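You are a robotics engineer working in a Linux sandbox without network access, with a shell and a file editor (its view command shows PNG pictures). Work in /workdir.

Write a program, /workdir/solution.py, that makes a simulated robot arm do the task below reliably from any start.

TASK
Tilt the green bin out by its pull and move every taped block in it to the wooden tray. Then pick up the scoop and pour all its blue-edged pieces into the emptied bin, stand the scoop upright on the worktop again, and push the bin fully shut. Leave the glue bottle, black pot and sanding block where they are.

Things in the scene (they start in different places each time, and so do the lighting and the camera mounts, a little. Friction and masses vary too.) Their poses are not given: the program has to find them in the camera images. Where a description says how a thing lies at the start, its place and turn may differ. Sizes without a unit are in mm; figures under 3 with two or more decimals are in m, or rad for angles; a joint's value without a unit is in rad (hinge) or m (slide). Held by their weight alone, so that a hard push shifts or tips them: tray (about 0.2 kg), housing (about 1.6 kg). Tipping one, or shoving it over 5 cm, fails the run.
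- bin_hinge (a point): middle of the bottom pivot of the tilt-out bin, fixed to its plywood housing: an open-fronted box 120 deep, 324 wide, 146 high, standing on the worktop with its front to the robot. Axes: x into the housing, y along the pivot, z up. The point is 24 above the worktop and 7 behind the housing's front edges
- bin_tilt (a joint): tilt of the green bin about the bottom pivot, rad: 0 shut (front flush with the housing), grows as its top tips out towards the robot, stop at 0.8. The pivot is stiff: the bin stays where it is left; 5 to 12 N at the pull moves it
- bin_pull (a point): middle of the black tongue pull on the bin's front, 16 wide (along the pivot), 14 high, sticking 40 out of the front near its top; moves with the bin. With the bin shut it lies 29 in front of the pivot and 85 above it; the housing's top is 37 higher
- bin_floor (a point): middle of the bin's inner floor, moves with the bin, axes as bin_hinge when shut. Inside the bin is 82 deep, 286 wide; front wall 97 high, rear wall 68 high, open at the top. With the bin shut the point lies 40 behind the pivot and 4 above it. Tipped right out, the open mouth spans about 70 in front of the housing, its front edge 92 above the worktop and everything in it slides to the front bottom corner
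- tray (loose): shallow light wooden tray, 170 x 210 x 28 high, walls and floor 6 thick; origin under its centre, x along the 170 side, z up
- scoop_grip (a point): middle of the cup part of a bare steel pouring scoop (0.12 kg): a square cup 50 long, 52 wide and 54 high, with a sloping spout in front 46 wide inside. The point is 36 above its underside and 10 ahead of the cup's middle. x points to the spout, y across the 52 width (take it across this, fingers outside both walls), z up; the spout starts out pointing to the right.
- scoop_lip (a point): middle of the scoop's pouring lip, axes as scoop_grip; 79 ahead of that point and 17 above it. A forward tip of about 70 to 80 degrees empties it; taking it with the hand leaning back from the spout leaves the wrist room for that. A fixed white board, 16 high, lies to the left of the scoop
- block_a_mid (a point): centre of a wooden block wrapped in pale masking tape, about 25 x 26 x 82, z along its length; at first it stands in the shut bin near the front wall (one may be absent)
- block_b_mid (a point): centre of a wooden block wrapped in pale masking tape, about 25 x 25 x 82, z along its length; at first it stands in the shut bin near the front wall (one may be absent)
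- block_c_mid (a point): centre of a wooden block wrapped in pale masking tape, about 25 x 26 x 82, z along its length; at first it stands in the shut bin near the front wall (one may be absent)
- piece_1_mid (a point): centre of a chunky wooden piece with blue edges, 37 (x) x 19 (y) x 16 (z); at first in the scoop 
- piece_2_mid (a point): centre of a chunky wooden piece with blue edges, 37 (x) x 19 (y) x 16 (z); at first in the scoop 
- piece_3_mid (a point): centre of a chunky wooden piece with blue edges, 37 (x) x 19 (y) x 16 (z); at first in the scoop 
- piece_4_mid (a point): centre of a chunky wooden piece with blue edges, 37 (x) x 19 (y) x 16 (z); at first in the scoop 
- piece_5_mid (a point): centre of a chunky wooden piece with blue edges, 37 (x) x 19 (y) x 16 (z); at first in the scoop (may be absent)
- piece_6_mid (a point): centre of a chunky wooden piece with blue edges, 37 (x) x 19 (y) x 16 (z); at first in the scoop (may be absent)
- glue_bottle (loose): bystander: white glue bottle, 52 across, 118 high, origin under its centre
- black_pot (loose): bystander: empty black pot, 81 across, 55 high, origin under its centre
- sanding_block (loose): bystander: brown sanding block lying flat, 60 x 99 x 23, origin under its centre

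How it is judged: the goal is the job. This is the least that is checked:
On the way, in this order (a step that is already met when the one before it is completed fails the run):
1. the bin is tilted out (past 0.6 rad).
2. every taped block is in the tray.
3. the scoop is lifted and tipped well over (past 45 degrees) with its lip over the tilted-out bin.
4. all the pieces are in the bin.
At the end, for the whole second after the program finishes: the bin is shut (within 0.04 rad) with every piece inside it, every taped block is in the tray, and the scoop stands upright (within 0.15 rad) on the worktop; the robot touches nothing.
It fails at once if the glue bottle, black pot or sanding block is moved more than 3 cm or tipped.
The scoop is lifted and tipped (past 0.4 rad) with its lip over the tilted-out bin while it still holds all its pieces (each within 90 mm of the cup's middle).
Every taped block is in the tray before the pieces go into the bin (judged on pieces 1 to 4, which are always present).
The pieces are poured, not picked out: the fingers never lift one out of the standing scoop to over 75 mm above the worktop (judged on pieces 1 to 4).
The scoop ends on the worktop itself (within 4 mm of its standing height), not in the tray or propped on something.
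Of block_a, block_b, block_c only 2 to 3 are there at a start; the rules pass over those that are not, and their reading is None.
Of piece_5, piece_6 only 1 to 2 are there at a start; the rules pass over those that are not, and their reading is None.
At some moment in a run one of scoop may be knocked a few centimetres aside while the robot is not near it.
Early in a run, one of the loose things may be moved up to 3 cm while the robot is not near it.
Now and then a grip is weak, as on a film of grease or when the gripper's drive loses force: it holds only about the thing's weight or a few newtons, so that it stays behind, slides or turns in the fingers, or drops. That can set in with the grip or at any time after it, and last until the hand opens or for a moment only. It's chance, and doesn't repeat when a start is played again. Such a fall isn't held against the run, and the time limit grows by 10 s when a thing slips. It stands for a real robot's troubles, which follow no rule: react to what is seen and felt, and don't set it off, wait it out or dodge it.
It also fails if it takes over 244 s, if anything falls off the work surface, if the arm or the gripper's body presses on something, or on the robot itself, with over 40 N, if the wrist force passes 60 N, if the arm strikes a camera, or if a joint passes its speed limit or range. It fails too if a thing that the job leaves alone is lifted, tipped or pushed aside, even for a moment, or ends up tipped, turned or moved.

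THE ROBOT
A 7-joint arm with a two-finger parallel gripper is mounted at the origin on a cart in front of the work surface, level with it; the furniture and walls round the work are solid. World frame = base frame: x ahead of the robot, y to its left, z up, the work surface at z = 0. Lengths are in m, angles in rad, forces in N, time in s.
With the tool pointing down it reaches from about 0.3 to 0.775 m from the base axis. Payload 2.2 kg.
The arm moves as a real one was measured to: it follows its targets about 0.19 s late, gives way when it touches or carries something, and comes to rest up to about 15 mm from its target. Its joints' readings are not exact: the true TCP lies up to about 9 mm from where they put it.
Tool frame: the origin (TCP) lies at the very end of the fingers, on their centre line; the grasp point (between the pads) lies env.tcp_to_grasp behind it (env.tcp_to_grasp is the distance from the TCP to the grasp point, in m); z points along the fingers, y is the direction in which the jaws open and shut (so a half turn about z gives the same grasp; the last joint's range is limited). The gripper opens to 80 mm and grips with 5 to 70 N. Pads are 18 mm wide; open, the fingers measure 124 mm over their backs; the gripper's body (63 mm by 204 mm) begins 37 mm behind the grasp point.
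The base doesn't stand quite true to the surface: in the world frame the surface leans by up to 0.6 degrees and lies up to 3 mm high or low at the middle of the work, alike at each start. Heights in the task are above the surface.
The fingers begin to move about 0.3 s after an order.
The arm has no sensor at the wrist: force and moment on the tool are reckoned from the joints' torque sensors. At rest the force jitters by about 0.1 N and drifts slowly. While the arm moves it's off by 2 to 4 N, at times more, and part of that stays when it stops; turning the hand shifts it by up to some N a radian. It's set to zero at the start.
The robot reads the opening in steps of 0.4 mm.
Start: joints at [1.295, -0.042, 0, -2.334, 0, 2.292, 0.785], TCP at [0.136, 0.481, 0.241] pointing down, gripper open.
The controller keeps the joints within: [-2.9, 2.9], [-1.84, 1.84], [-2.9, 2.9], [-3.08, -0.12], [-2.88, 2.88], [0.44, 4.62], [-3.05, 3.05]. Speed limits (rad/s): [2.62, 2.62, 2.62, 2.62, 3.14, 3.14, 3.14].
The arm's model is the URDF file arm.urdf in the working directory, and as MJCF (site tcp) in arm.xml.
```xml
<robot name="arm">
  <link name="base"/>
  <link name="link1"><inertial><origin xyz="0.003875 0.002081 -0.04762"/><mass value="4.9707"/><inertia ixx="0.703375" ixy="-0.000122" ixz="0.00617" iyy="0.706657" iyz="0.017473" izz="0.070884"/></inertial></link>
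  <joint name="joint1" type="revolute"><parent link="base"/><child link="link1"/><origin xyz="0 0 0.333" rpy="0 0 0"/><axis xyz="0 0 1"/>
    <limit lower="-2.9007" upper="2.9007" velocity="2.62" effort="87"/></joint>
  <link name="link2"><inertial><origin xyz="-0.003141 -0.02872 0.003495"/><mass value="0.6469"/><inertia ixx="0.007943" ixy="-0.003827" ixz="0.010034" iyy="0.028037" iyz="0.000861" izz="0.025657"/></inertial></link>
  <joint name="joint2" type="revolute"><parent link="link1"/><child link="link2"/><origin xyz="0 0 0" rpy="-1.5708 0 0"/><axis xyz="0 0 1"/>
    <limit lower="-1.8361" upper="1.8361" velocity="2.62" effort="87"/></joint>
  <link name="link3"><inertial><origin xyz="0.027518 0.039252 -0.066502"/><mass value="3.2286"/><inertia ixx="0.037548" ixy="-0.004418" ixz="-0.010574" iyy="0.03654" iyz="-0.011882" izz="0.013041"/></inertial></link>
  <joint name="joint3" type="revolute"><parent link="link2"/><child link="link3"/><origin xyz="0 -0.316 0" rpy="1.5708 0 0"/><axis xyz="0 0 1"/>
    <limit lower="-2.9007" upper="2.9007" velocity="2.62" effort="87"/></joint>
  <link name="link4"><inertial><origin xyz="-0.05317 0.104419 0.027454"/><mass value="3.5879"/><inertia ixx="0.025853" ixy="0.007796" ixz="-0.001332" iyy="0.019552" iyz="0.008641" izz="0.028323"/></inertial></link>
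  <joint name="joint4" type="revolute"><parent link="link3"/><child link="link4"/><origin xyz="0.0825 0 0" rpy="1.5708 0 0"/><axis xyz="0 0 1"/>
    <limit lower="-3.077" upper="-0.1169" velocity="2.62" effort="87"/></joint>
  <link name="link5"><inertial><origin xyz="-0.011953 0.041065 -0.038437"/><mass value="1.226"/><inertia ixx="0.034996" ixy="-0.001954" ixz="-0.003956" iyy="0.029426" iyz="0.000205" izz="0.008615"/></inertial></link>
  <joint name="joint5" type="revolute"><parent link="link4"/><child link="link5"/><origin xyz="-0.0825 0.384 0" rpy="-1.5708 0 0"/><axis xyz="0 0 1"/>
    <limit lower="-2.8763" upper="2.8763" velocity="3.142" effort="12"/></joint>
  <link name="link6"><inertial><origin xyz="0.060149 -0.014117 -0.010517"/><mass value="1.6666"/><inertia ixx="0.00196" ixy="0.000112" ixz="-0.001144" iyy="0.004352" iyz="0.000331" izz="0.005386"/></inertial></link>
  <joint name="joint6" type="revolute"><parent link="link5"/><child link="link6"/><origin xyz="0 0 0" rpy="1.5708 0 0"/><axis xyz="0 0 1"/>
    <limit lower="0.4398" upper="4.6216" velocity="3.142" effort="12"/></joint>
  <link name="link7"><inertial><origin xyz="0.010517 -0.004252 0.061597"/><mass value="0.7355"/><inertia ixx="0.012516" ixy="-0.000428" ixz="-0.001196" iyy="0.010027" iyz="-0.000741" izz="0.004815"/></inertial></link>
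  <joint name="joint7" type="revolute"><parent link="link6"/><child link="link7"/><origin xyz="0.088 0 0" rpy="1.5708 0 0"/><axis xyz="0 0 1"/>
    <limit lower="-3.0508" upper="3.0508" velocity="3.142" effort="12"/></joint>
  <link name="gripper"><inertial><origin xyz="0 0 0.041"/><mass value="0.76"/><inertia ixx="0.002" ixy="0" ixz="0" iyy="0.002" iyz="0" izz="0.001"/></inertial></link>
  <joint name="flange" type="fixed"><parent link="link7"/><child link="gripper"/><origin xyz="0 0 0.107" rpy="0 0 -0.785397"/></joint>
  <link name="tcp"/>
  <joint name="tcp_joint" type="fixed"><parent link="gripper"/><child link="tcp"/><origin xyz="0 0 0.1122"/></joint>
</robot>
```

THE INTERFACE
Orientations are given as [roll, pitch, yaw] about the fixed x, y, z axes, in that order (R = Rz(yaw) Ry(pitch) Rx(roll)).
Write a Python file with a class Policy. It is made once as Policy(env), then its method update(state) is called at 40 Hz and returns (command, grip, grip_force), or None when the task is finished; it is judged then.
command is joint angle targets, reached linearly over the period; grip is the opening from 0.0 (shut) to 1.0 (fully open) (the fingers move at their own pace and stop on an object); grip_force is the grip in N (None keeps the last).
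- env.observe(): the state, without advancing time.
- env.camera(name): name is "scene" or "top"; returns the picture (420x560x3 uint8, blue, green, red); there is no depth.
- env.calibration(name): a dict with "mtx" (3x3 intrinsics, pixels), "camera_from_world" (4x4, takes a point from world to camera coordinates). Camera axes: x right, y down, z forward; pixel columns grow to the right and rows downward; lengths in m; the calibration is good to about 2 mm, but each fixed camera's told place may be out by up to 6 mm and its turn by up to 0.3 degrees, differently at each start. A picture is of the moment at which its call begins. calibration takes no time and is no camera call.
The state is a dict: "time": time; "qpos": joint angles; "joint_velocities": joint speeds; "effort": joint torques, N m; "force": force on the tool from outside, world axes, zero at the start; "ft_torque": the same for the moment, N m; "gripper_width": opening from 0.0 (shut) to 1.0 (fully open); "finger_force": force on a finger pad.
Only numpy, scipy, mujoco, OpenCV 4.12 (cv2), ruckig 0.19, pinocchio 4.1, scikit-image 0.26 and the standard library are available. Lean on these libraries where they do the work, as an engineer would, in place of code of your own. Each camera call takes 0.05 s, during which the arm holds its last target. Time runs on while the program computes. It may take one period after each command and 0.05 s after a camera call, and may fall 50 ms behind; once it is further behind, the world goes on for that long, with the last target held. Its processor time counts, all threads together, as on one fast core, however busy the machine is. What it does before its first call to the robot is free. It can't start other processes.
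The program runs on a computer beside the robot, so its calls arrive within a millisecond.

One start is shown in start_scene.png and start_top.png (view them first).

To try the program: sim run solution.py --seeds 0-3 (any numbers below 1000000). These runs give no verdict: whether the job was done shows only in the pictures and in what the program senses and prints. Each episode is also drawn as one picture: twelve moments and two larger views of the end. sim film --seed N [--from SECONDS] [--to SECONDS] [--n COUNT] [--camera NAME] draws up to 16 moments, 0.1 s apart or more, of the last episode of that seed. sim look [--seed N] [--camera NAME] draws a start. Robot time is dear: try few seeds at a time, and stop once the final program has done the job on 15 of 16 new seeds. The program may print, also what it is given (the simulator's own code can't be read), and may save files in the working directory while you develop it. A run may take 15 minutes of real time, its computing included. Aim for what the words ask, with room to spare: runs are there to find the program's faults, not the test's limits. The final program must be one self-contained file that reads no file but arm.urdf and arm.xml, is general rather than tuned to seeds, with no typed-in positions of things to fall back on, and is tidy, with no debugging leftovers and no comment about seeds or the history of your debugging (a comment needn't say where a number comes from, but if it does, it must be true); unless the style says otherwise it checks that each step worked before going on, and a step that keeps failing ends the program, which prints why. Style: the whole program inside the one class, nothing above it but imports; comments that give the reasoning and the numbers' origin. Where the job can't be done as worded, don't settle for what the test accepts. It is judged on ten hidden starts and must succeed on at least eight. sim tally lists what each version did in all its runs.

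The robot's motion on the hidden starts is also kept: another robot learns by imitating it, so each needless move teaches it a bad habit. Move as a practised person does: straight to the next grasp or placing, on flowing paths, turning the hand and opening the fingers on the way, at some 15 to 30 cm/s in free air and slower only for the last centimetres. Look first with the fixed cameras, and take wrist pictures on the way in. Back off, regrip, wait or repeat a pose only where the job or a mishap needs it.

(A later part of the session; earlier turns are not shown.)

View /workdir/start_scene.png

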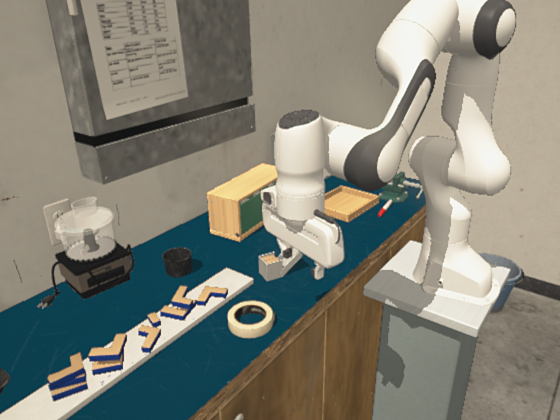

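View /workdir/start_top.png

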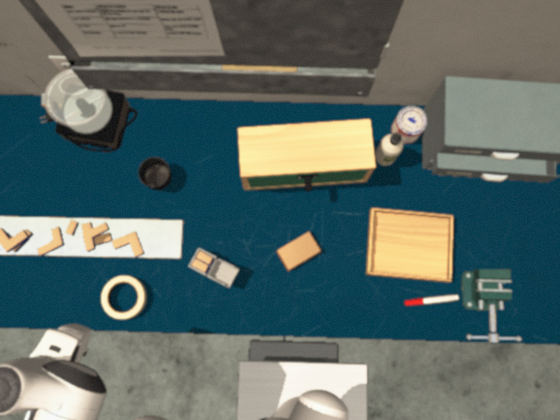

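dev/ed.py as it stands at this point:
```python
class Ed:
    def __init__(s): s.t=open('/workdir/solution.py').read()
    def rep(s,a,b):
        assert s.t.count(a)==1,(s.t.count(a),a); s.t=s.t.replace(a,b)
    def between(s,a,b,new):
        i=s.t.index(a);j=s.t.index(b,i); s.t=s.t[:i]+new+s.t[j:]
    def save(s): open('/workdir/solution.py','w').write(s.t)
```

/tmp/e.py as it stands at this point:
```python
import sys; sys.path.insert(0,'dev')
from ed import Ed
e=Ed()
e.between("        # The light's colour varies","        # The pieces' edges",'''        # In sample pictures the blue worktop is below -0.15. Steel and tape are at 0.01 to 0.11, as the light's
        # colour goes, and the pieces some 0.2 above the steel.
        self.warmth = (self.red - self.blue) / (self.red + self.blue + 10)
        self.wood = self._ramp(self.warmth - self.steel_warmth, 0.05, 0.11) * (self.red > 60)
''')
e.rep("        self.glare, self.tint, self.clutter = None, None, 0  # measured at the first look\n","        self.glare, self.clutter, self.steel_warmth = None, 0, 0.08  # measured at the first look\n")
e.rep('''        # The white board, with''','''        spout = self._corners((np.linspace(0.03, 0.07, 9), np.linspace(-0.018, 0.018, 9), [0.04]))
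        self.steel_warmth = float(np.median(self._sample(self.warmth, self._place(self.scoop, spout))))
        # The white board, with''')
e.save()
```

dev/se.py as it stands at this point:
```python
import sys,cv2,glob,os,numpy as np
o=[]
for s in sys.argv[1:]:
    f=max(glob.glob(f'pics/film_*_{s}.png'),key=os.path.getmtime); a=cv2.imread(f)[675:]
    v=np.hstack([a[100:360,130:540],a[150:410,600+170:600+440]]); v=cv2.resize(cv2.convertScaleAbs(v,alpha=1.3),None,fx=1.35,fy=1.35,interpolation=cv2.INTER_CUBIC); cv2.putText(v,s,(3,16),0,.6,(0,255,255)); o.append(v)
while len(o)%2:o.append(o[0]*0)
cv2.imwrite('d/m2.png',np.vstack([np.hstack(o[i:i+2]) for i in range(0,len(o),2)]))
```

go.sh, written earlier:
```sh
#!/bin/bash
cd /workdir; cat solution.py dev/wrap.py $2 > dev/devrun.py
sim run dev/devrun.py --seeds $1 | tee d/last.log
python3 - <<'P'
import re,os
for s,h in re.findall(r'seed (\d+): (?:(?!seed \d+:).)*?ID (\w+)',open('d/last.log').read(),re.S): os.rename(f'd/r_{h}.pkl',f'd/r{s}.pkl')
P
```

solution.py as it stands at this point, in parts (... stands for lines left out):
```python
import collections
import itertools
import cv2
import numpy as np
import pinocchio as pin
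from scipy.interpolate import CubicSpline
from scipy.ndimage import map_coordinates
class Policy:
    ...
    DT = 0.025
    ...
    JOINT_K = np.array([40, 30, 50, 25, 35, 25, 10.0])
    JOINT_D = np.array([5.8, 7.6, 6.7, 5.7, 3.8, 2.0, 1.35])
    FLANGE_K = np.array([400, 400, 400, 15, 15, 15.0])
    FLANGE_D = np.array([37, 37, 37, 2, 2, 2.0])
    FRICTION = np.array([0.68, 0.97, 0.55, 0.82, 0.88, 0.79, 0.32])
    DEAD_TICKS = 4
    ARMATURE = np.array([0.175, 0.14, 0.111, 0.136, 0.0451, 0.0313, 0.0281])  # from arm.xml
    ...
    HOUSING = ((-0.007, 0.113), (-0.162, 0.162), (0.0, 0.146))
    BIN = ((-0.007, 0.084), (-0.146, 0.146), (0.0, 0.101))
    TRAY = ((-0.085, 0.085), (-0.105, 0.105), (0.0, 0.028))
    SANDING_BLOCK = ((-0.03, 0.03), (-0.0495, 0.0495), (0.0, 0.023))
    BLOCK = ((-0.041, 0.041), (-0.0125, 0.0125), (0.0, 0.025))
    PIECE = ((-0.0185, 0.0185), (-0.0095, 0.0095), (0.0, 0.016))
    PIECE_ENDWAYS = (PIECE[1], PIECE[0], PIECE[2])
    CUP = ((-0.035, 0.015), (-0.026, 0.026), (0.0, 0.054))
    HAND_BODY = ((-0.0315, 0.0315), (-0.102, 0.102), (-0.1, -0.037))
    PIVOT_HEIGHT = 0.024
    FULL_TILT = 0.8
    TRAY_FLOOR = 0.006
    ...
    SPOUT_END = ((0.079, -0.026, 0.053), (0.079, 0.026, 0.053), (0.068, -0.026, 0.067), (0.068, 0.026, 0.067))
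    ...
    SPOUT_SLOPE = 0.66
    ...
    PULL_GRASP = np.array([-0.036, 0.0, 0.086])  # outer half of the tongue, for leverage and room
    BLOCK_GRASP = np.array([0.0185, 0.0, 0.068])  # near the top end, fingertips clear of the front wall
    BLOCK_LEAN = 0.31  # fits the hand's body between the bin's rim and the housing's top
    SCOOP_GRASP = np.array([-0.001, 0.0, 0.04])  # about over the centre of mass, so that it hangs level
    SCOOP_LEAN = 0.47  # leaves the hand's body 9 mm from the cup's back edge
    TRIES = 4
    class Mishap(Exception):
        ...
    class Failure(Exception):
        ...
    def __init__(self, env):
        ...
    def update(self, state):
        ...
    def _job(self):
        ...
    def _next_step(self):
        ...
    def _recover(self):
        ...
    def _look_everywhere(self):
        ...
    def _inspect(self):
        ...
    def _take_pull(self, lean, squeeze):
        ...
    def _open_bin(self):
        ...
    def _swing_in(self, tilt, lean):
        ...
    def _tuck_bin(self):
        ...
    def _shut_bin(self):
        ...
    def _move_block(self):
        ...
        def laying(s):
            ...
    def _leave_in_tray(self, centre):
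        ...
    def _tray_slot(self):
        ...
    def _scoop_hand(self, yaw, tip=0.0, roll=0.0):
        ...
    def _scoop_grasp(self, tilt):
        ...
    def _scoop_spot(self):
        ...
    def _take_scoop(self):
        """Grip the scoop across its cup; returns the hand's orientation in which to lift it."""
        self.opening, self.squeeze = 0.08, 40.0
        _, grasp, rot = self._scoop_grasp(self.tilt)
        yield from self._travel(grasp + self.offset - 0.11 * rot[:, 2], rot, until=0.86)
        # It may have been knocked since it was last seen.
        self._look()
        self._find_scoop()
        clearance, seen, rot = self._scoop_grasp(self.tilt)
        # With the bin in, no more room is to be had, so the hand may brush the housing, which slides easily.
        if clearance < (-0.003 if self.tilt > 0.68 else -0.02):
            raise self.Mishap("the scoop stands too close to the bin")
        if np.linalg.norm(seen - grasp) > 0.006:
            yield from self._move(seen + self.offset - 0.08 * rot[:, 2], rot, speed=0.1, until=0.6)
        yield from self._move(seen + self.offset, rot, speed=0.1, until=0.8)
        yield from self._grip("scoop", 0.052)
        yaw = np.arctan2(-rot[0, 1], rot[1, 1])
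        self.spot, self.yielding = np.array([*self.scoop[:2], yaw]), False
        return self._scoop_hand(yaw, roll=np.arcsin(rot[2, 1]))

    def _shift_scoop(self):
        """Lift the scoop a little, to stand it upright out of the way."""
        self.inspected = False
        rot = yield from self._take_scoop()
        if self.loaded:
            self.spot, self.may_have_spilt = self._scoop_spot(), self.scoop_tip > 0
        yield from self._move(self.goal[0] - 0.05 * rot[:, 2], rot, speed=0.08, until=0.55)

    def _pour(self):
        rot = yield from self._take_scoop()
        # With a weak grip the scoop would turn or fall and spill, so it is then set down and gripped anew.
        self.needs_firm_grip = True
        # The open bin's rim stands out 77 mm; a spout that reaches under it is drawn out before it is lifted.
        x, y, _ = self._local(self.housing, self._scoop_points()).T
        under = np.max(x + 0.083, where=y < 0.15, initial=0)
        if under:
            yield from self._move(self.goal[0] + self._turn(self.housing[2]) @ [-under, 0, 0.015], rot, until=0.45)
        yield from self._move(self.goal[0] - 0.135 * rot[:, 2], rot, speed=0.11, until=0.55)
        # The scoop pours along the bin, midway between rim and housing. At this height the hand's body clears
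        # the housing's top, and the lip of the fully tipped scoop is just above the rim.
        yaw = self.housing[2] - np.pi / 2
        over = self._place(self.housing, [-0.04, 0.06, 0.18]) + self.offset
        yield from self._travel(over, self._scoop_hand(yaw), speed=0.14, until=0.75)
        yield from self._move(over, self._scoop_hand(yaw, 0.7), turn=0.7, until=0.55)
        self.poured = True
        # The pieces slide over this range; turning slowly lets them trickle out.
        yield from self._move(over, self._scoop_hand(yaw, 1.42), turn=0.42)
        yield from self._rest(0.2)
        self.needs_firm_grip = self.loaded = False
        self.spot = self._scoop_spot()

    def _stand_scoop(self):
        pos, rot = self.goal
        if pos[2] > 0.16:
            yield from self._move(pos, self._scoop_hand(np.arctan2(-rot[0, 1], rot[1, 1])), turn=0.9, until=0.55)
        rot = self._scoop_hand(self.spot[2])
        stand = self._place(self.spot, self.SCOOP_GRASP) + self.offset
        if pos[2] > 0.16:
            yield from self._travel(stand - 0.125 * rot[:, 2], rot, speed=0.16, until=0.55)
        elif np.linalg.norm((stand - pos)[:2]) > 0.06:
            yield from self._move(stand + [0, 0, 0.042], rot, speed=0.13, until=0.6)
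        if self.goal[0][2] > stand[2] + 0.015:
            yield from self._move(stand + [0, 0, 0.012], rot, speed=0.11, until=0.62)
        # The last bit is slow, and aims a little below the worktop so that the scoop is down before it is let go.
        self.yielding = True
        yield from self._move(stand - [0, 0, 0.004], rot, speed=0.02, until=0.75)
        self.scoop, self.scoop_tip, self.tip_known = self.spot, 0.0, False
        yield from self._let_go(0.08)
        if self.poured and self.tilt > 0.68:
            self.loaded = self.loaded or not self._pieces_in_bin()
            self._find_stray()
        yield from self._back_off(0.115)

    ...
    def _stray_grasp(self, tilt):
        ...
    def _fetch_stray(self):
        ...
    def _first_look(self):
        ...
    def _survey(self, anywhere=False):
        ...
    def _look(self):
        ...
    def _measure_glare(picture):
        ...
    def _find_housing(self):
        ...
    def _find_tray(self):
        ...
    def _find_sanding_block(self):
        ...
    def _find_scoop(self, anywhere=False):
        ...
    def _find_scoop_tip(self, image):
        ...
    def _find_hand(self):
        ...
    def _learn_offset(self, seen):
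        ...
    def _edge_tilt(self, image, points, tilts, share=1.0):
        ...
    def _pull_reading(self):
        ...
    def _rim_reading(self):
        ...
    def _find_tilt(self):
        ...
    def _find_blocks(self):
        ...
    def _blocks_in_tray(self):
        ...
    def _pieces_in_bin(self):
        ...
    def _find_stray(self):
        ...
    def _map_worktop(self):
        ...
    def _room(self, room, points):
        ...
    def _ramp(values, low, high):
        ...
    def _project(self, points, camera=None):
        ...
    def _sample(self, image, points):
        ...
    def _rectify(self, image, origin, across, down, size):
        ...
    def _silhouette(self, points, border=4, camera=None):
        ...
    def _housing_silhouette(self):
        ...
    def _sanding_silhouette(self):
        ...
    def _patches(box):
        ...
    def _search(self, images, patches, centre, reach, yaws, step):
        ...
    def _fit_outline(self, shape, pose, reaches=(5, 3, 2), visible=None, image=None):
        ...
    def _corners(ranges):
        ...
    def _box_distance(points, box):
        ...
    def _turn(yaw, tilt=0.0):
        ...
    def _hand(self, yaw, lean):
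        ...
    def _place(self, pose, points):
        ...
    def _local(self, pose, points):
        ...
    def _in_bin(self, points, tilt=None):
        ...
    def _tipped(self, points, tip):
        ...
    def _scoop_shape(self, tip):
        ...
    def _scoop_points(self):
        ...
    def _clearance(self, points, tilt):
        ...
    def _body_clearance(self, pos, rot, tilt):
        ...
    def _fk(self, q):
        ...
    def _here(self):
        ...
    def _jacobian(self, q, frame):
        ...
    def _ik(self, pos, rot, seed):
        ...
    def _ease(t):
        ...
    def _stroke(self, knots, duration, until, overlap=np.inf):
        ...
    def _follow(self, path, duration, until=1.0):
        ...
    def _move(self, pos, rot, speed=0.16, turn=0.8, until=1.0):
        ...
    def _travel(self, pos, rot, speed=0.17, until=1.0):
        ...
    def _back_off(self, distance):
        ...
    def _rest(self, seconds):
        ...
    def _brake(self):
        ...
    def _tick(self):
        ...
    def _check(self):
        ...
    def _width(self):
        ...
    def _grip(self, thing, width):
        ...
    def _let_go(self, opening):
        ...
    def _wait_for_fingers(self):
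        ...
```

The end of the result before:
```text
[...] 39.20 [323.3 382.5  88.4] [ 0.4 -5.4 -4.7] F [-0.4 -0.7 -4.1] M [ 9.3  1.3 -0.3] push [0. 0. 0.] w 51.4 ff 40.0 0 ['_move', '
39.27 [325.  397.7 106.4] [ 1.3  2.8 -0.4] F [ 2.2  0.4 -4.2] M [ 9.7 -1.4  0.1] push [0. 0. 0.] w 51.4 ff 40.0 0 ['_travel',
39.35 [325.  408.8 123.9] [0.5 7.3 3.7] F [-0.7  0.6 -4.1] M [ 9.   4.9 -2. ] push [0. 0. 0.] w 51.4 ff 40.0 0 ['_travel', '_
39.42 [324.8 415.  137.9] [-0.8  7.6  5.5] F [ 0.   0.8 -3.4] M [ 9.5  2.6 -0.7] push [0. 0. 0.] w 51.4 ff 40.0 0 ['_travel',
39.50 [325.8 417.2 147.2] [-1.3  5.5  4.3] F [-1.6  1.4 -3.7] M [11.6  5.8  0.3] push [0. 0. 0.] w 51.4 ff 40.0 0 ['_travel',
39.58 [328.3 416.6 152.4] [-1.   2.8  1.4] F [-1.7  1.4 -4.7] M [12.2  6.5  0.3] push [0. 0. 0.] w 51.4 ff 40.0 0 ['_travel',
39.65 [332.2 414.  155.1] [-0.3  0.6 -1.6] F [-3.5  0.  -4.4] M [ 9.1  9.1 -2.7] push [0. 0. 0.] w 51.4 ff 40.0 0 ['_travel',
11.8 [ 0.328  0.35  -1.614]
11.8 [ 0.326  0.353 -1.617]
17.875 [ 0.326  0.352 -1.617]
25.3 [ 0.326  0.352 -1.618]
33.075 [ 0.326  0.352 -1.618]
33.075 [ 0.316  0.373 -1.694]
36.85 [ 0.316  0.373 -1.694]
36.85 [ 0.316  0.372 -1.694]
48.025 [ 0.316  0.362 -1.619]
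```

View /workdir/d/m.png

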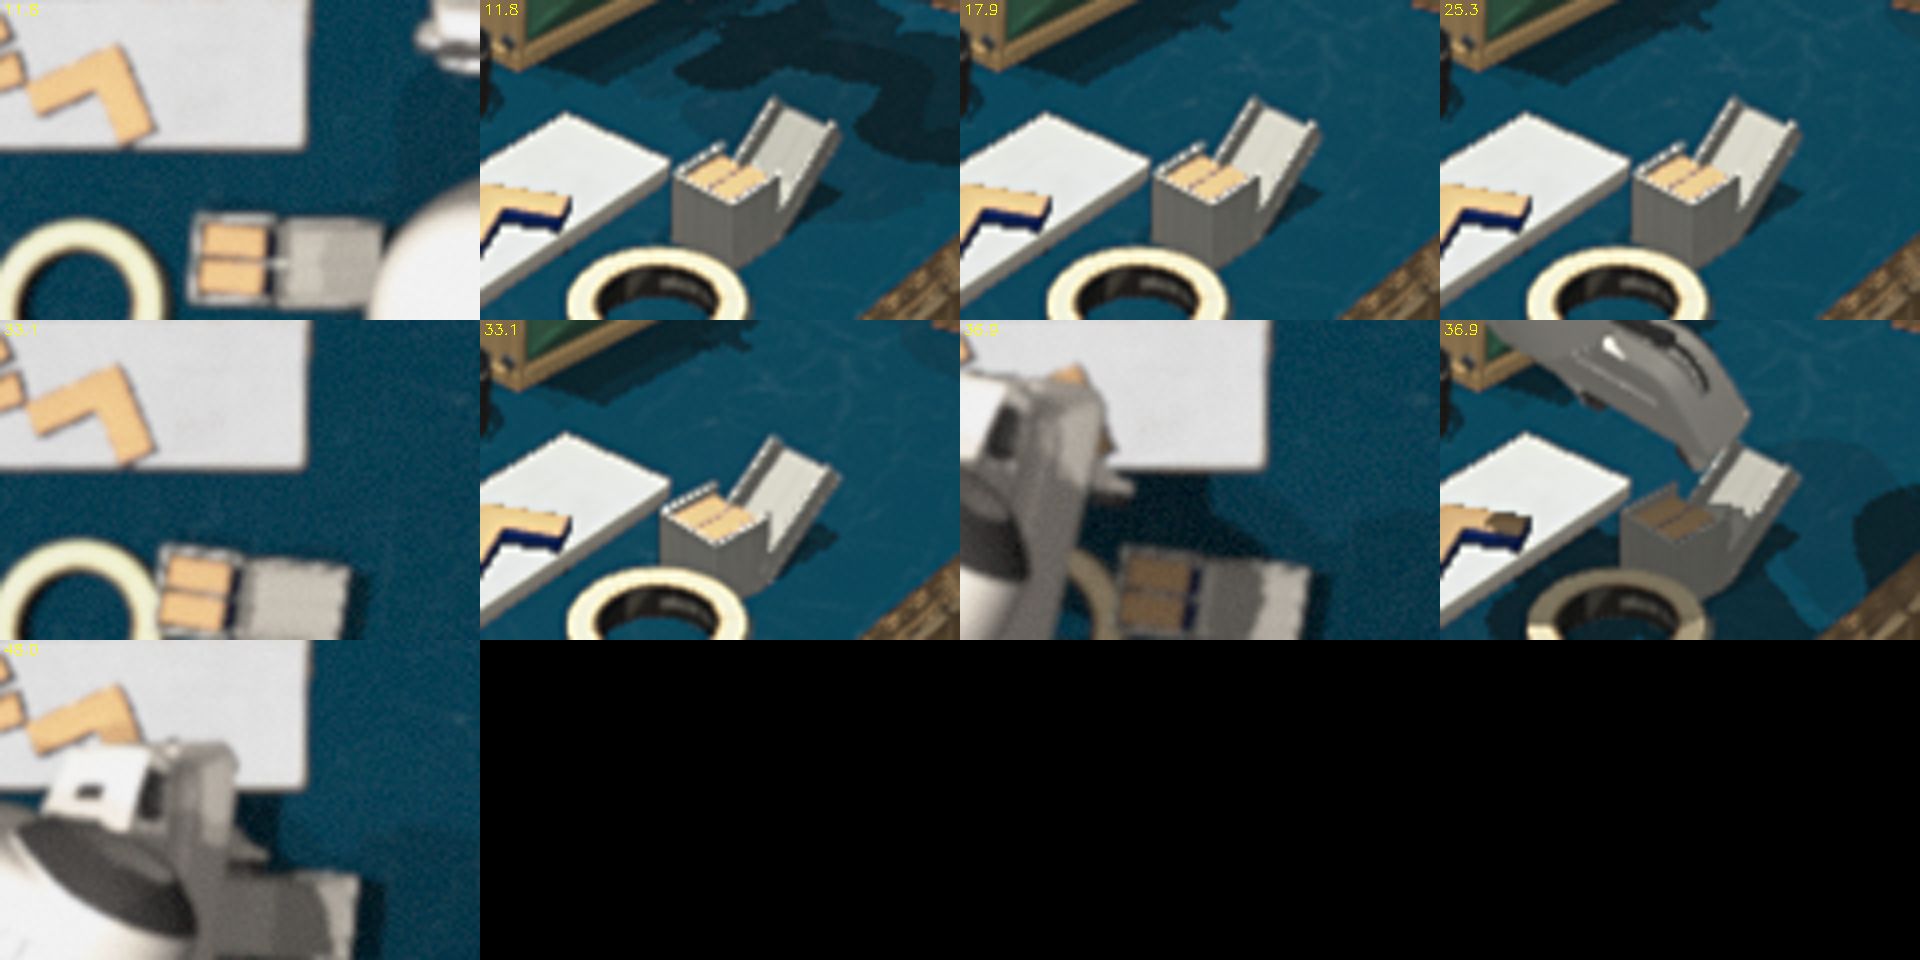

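```bash
cd /workdir && cat > /tmp/e.py <<'E'
import sys; sys.path.insert(0,'dev')
from ed import Ed
e=Ed()
e.rep('''returns the hand's orientation in which to lift it."""''','''returns the direction and the hand's orientation in which to lift it."""''')
e.rep('''        return self._scoop_hand(yaw, roll=np.arcsin(rot[2, 1]))
''','''        # Straight up it scrapes nothing that it stands against. Close to the bin the hand must leave as it came.
        way_up = np.array([0, 0, 1.0]) if clearance > 0.03 else rot[:, 2] / rot[2, 2]
        return way_up, self._scoop_hand(yaw, roll=np.arcsin(rot[2, 1]))
''')
e.t=e.t.replace("        rot = yield from self._take_scoop()","        way_up, rot = yield from self._take_scoop()")
e.rep("self.goal[0] - 0.05 * rot[:, 2], rot, speed=0.08","self.goal[0] + 0.045 * way_up, rot, speed=0.08")
e.rep("self.goal[0] - 0.135 * rot[:, 2], rot,","self.goal[0] + 0.12 * way_up, rot,")
e.rep("self._travel(stand - 0.125 * rot[:, 2], rot, speed=0.16","self._travel(stand + [0, 0, 0.115], rot, speed=0.16")
e.save()
E
python3 /tmp/e.py; sed -n '/def _take_scoop/,/things that fell out/p' solution.py; dev/go.sh 103,60 | grep -v drawn; for s in 103 60; do python3 dev/an.py $s | cut -c1-170 | grep -v "_move_block\|grip block"; cp d/m.png d/m_$s.png; done; python3 - <<'E'
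import cv2,numpy as np
cv2.imwrite('/workdir/d/m.png',np.vstack([cv2.imread(f'/workdir/d/m_{s}.png')[:600] for s in (103,60)]))
E
```

View /workdir/d/m.png

```text
    def _take_scoop(self):
        """Grip the scoop across its cup; returns the direction and the hand's orientation in which to lift it."""
        self.opening, self.squeeze = 0.08, 40.0
        _, grasp, rot = self._scoop_grasp(self.tilt)
        yield from self._travel(grasp + self.offset - 0.11 * rot[:, 2], rot, until=0.86)
        # It may have been knocked since it was last seen.
        self._look()
        self._find_scoop()
        clearance, seen, rot = self._scoop_grasp(self.tilt)
        # With the bin in, no more room is to be had, so the hand may brush the housing, which slides easily.
        if clearance < (-0.003 if self.tilt > 0.68 else -0.02):
            raise self.Mishap("the scoop stands too close to the bin")
        if np.linalg.norm(seen - grasp) > 0.006:
            yield from self._move(seen + self.offset - 0.08 * rot[:, 2], rot, speed=0.1, until=0.6)
        yield from self._move(seen + self.offset, rot, speed=0.1, until=0.8)
        yield from self._grip("scoop", 0.052)
        yaw = np.arctan2(-rot[0, 1], rot[1, 1])
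        self.spot, self.yielding = np.array([*self.scoop[:2], yaw]), False
        # Straight up it scrapes nothing that it stands against. Close to the bin the hand must leave as it came.
        way_up = np.array([0, 0, 1.0]) if clearance > 0.03 else rot[:, 2] / rot[2, 2]
        return way_up, self._scoop_hand(yaw, roll=np.arcsin(rot[2, 1]))

    def _shift_scoop(self):
        """Lift the scoop a little, to stand it upright out of the way."""
        self.inspected = False
        way_up, rot = yield from self._take_scoop()
        if self.loaded:
            self.spot, self.may_have_spilt = self._scoop_spot(), self.scoop_tip > 0
        yield from self._move(self.goal[0] + 0.045 * way_up, rot, speed=0.08, until=0.55)

    def _pour(self):
        way_up, rot = yield from self._take_scoop()
        # With a weak grip the scoop would turn or fall and spill, so it is then set down and gripped anew.
        self.needs_firm_grip = True
        # The open bin's rim stands out 77 mm; a spout that reaches under it is drawn out before it is lifted.
        x, y, _ = self._local(self.housing, self._scoop_points()).T
        under = np.max(x + 0.083, where=y < 0.15, initial=0)
        if under:
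            yield from self._move(self.goal[0] + self._turn(self.housing[2]) @ [-under, 0, 0.015], rot, until=0.45)
        yield from self._move(self.goal[0] + 0.12 * way_up, rot, speed=0.11, until=0.55)
        # The scoop pours along the bin, midway between rim and housing. At this height the hand's body clears
        # the housing's top, and the lip of the fully tipped scoop is just above the rim.
        yaw = self.housing[2] - np.pi / 2
        over = self._place(self.housing, [-0.04, 0.06, 0.18]) + self.offset
        yield from self._travel(over, self._scoop_hand(yaw), speed=0.14, until=0.75)
        yield from self._move(over, self._scoop_hand(yaw, 0.7), turn=0.7, until=0.55)
        self.poured = True
        # The pieces slide over this range; turning slowly lets them trickle out.
        yield from self._move(over, self._scoop_hand(yaw, 1.42), turn=0.42)
        yield from self._rest(0.2)
        self.needs_firm_grip = self.loaded = False
        self.spot = self._scoop_spot()

    def _stand_scoop(self):
        pos, rot = self.goal
        if pos[2] > 0.16:
            yield from self._move(pos, self._scoop_hand(np.arctan2(-rot[0, 1], rot[1, 1])), turn=0.9, until=0.55)
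        rot = self._scoop_hand(self.spot[2])
        stand = self._place(self.spot, self.SCOOP_GRASP) + self.offset
        if pos[2] > 0.16:
            yield from self._travel(stand + [0, 0, 0.115], rot, speed=0.16, until=0.55)
        elif np.linalg.norm((stand - pos)[:2]) > 0.06:
            yield from self._move(stand + [0, 0, 0.042], rot, speed=0.13, until=0.6)
        if self.goal[0][2] > stand[2] + 0.015:
            yield from self._move(stand + [0, 0, 0.012], rot, speed=0.11, until=0.62)
        # The last bit is slow, and aims a little below the worktop so that the scoop is down before it is let go.
        self.yielding = True
        yield from self._move(stand - [0, 0, 0.004], rot, speed=0.02, until=0.75)
        self.scoop, self.scoop_tip, self.tip_known = self.spot, 0.0, False
        yield from self._let_go(0.08)
        if self.poured and self.tilt > 0.68:
            self.loaded = self.loaded or not self._pieces_in_bin()
            self._find_stray()
        yield from self._back_off(0.115)

    # ------------------------------------------------------ things that fell out
seed 103: ran (57.28 s, 0.06 s of it while the program computed)
  peaks (forces smoothed over 0.04 s; joint_speed as a share of its limit): {'wrist_N': 9.07, 'joint_speed': 0.64}
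  printed:
    Done: blocks in the tray, pieces in the shut bin, scoop upright.
    ID 71223b
seed 60: ran (51.65 s)
  peaks (forces smoothed over 0.04 s; joint_speed as a share of its limit): {'wrist_N': 17.26, 'joint_speed': 0.49}
  printed:
    3.9 s, shift scoop: the fingers closed to 58 mm, not on the scoop.
    Done: blocks in the tray, pieces in the shut bin, scoop upright.
    ID 2aa75d
2 run
0.00 STEP _shift_scoop
3.65   grip scoop 51.400 40 [-0.2  0.4  1.3]
4.00 STEP _stand_scoop
6.03   survey H [ 0.583  0.129 -0.043] tilt 0.005 T [ 0.504 -0.226  0.164] S [ 0.328  0.35  -1.614] 0.000 False loaded True B []
6.72 STEP _open_bin
8.93   hand [  3.9 -10.4   0. ]
9.90   grip pull 15.700 25 [-1.  -0.3  0.6]
9.90   offset [  3.8 -11.7   0. ]
11.85   survey H [ 0.584  0.13  -0.048] tilt 0.782 T [ 0.504 -0.226  0.164] S [ 0.325  0.354 -1.621] 0.000 True loaded True B [-0.09  -0.004  0.079]
17.93   survey H [ 0.584  0.13  -0.048] tilt 0.777 T [ 0.504 -0.226  0.164] S [ 0.325  0.352 -1.621] 0.000 True loaded True B [-0.005  0.079]
25.32   survey H [ 0.584  0.13  -0.048] tilt 0.777 T [ 0.504 -0.226  0.164] S [ 0.326  0.352 -1.621] 0.000 True loaded True B [0.079]
33.10   survey H [ 0.584  0.13  -0.048] tilt 0.776 T [ 0.504 -0.226  0.164] S [ 0.315  0.374 -1.692] 0.000 True loaded True B []
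33.73 STEP _pour
38.58   grip scoop 51.400 40 [-0.5 -0.3  1.2]
43.35 STEP _stand_scoop
47.55   survey H [ 0.584  0.13  -0.048] tilt 0.778 T [ 0.504 -0.226  0.164] S [ 0.315  0.362 -1.619] 0.000 False loaded False B []
47.83   stray None
48.25 STEP _shut_bin
51.77   grip pull 15.300 70 [-0.3  1.   0.2]
54.05   survey H [ 0.587  0.131 -0.056] tilt 0.058 T [ 0.504 -0.226  0.164] S [ 0.317  0.364 -1.632] 0.000 True loaded False B []
54.88 STEP _inspect
55.77   survey H [ 0.587  0.131 -0.054] tilt 0.003 T [ 0.504 -0.226  0.164] S [ 0.317  0.364 -1.632] 0.000 True loaded False B []
55.77 STEP None
gaps [(np.float64(11.8), np.float64(0.12)), (np.float64(17.9), np.float64(0.12)), (np.float64(25.3), np.float64(0.12)), (np.float64(33.1), np.float64(0.12)), (np.float64(
0.00 STEP _shift_scoop
6.15   survey H [0.573 0.047 0.086] tilt -0.013 T [ 0.493 -0.221  0.198] S [ 0.455  0.174 -2.201] 0.000 True loaded True B []
7.53   hand [-0.9  1.   0. ]
7.53 STEP _shift_scoop
10.25   grip scoop 56.900 36 [-1.   1.   1.2]
10.62 STEP _stand_scoop
11.97   survey H [0.573 0.047 0.087] tilt -0.009 T [ 0.493 -0.221  0.198] S [ 0.435  0.245 -1.484] 0.000 False loaded True B []
12.62 STEP _open_bin
15.35   grip pull 15.700 25 [-0.   0.1  0.4]
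15.35   offset [-0.8 -0.2  0. ]
17.32   survey H [0.573 0.048 0.079] tilt 0.786 T [ 0.493 -0.222  0.198] S [ 0.433  0.237 -1.589] 0.000 True loaded True B [-0.076 -0.006]
22.88   survey H [0.573 0.048 0.079] tilt 0.780 T [ 0.493 -0.221  0.201] S [ 0.433  0.237 -1.587] 0.000 True loaded True B [-0.006]
28.98   survey H [0.573 0.048 0.079] tilt 0.780 T [ 0.493 -0.222  0.199] S [ 0.433  0.237 -1.586] 0.000 True loaded True B []
29.60 STEP _pour
33.77   grip scoop 51.800 40 [-0.6  0.   1.1]
38.27 STEP _stand_scoop
41.85   survey H [0.573 0.048 0.079] tilt 0.784 T [ 0.493 -0.221  0.197] S [ 0.433  0.248 -1.492] 0.000 False loaded False B []
42.12   stray None
42.55 STEP _shut_bin
46.10   grip pull 15.300 70 [-0.   1.6  0.4]
48.42   survey H [0.577 0.049 0.068] tilt 0.064 T [ 0.493 -0.222  0.2  ] S [ 0.435  0.245 -1.508] 0.000 False loaded False B []
49.25 STEP _inspect
50.15   survey H [0.576 0.049 0.068] tilt 0.006 T [ 0.493 -0.221  0.198] S [ 0.435  0.245 -1.506] 0.000 True loaded False B []
50.15 STEP None
gaps [(np.float64(6.2), np.float64(0.12)), (np.float64(8.6), np.float64(0.12)), (np.float64(17.3), np.float64(0.12)), (np.float64(22.9), np.float64(0.12)), (np.float64(29
```

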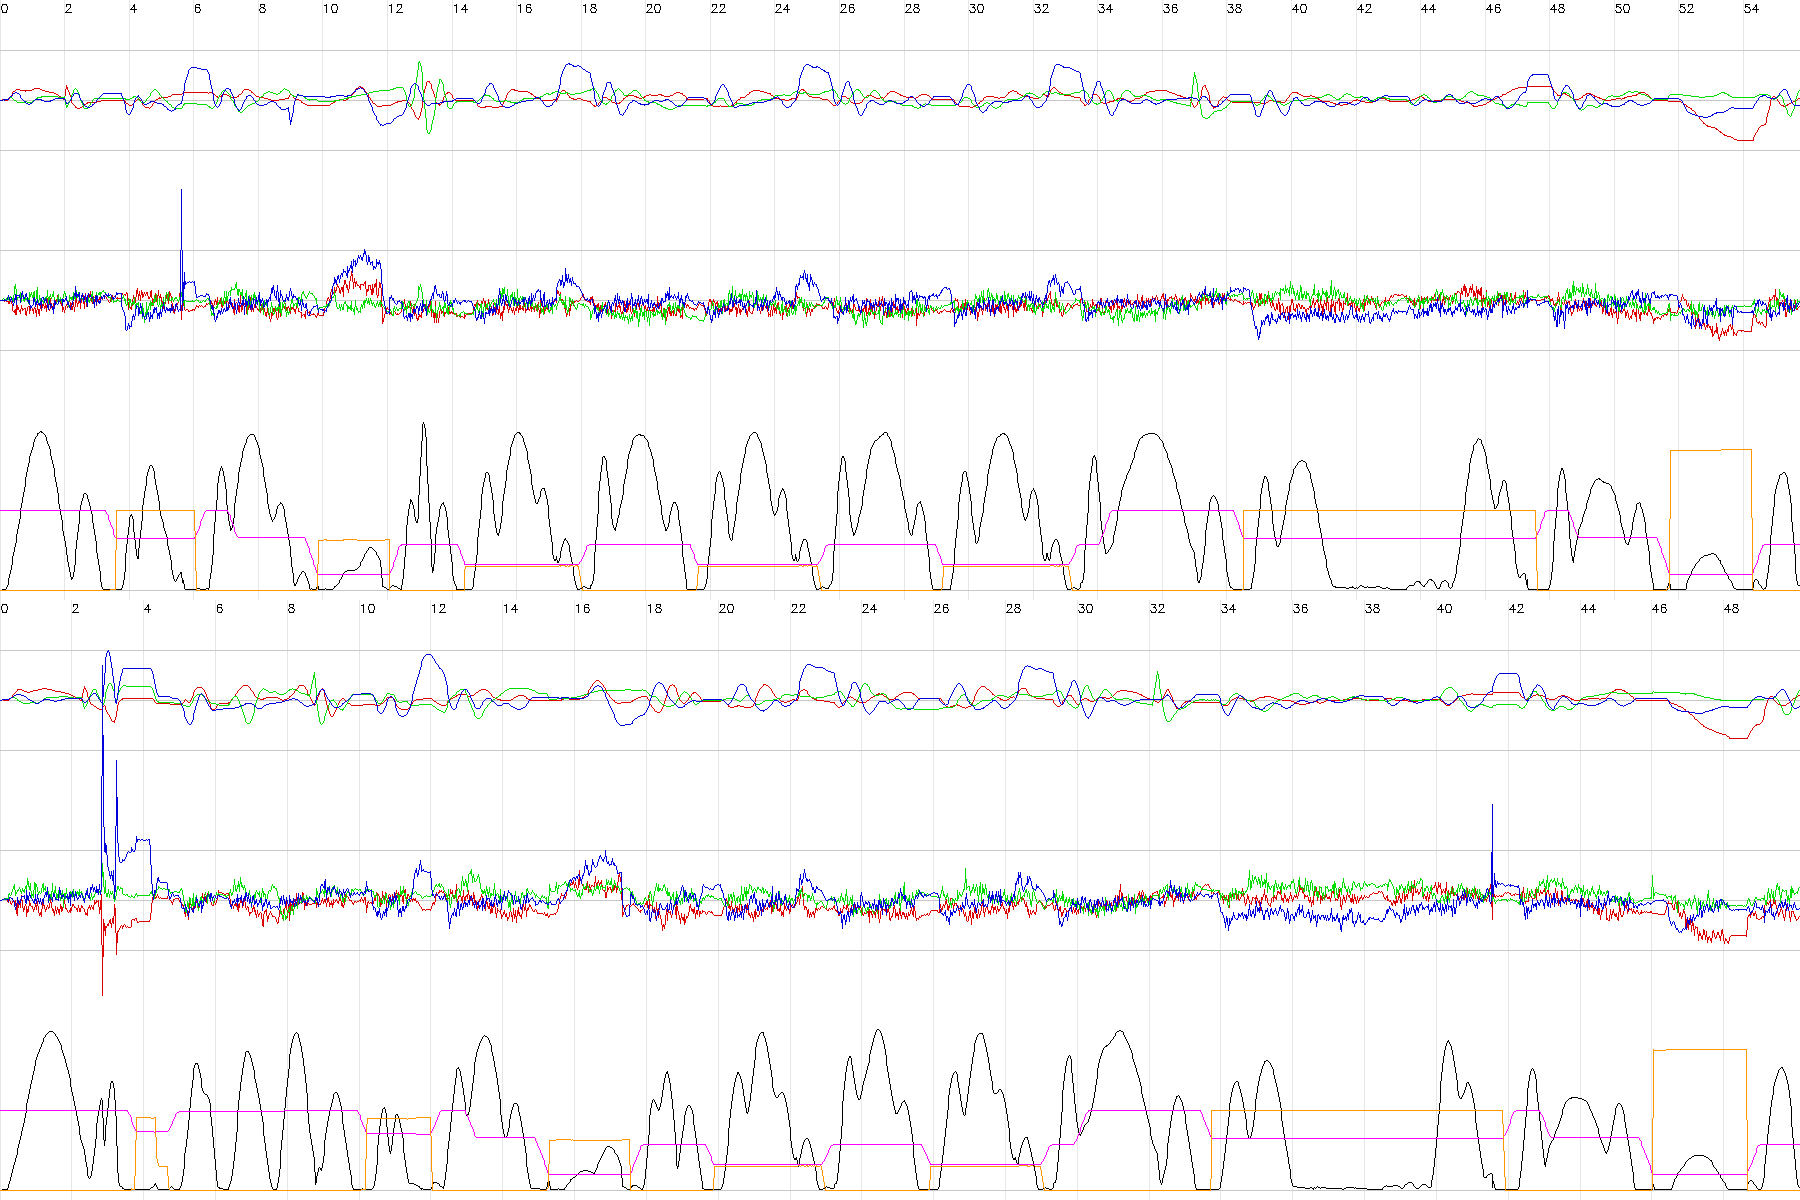

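```bash
cd /workdir && cat > /tmp/e.py <<'E'
import sys; sys.path.insert(0,'dev')
from ed import Ed
e=Ed()
e.rep('''        yield from self._move(seen + self.offset, rot, speed=0.1, until=0.8)
        yield from self._grip("scoop", 0.052)
        yaw = np.arctan2(-rot[0, 1], rot[1, 1])
''','''        yield from self._move(seen + self.offset, rot, speed=0.1 if clearance > 0.003 else 0.05, until=0.8)
        yaw, roll = np.arctan2(-rot[0, 1], rot[1, 1]), np.arcsin(rot[2, 1])
        yield from self._grip("scoop", 0.052 + 0.02 * roll)  # rolled, the pads meet the walls at a slant
''')
e.rep("self._scoop_hand(yaw, roll=np.arcsin(rot[2, 1]))","self._scoop_hand(yaw, roll=roll)")
e.save()
E
python3 /tmp/e.py; awk 'length>120' solution.py; md5sum solution.py; sim run solution.py --seeds 200-207 | grep -v drawn | tee d/v2.log; python3 dev/se.py 200 201 202 203 204 205 206 207
```

View /workdir/d/m2.png

```text
940af136f9526dc571d5cc18b944149d  solution.py
seed 200: ran (40.81 s, 0.08 s of it while the program computed)
  peaks (forces smoothed over 0.04 s; joint_speed as a share of its limit): {'wrist_N': 8.73, 'joint_speed': 0.48}
  printed:
    Done: blocks in the tray, pieces in the shut bin, scoop upright.
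seed 201: ran (41.56 s, 0.08 s of it while the program computed)
  peaks (forces smoothed over 0.04 s; joint_speed as a share of its limit): {'wrist_N': 8.78, 'joint_speed': 0.48}
  printed:
    Done: blocks in the tray, pieces in the shut bin, scoop upright.
seed 202: ran (44.64 s, 0.09 s of it while the program computed)
  peaks (forces smoothed over 0.04 s; joint_speed as a share of its limit): {'wrist_N': 8.9, 'joint_speed': 0.48}
  printed:
    Done: blocks in the tray, pieces in the shut bin, scoop upright.
seed 203: ran (62.98 s, 0.08 s of it while the program computed)
  peaks (forces smoothed over 0.04 s; joint_speed as a share of its limit): {'wrist_N': 14.91, 'joint_speed': 0.48}
  printed:
    3.3 s, shift scoop: the hand has run into something.
    Done: blocks in the tray, pieces in the shut bin, scoop upright.
seed 204: ran (43.31 s, 0.08 s of it while the program computed)
  peaks (forces smoothed over 0.04 s; joint_speed as a share of its limit): {'wrist_N': 8.35, 'joint_speed': 0.49}
  printed:
    Done: blocks in the tray, pieces in the shut bin, scoop upright.
seed 205: ran (52.05 s, 0.15 s of it while the program computed)
  peaks (forces smoothed over 0.04 s; joint_speed as a share of its limit): {'wrist_N': 9.17, 'joint_speed': 0.51}
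  printed:
    22.4 s, move block: the block slipped out of the fingers.
    Done: blocks in the tray, pieces in the shut bin, scoop upright.
seed 206: ran (44.15 s, 0.12 s of it while the program computed)
  peaks (forces smoothed over 0.04 s; joint_speed as a share of its limit): {'wrist_N': 8.69, 'joint_speed': 0.48}
  printed:
    Done: blocks in the tray, pieces in the shut bin, scoop upright.
seed 207: ran (58.66 s, 0.08 s of it while the program computed)
  peaks (forces smoothed over 0.04 s; joint_speed as a share of its limit): {'wrist_N': 8.79, 'joint_speed': 0.48}
  printed:
    Done: blocks in the tray, pieces in the shut bin, scoop upright.
8 run
```

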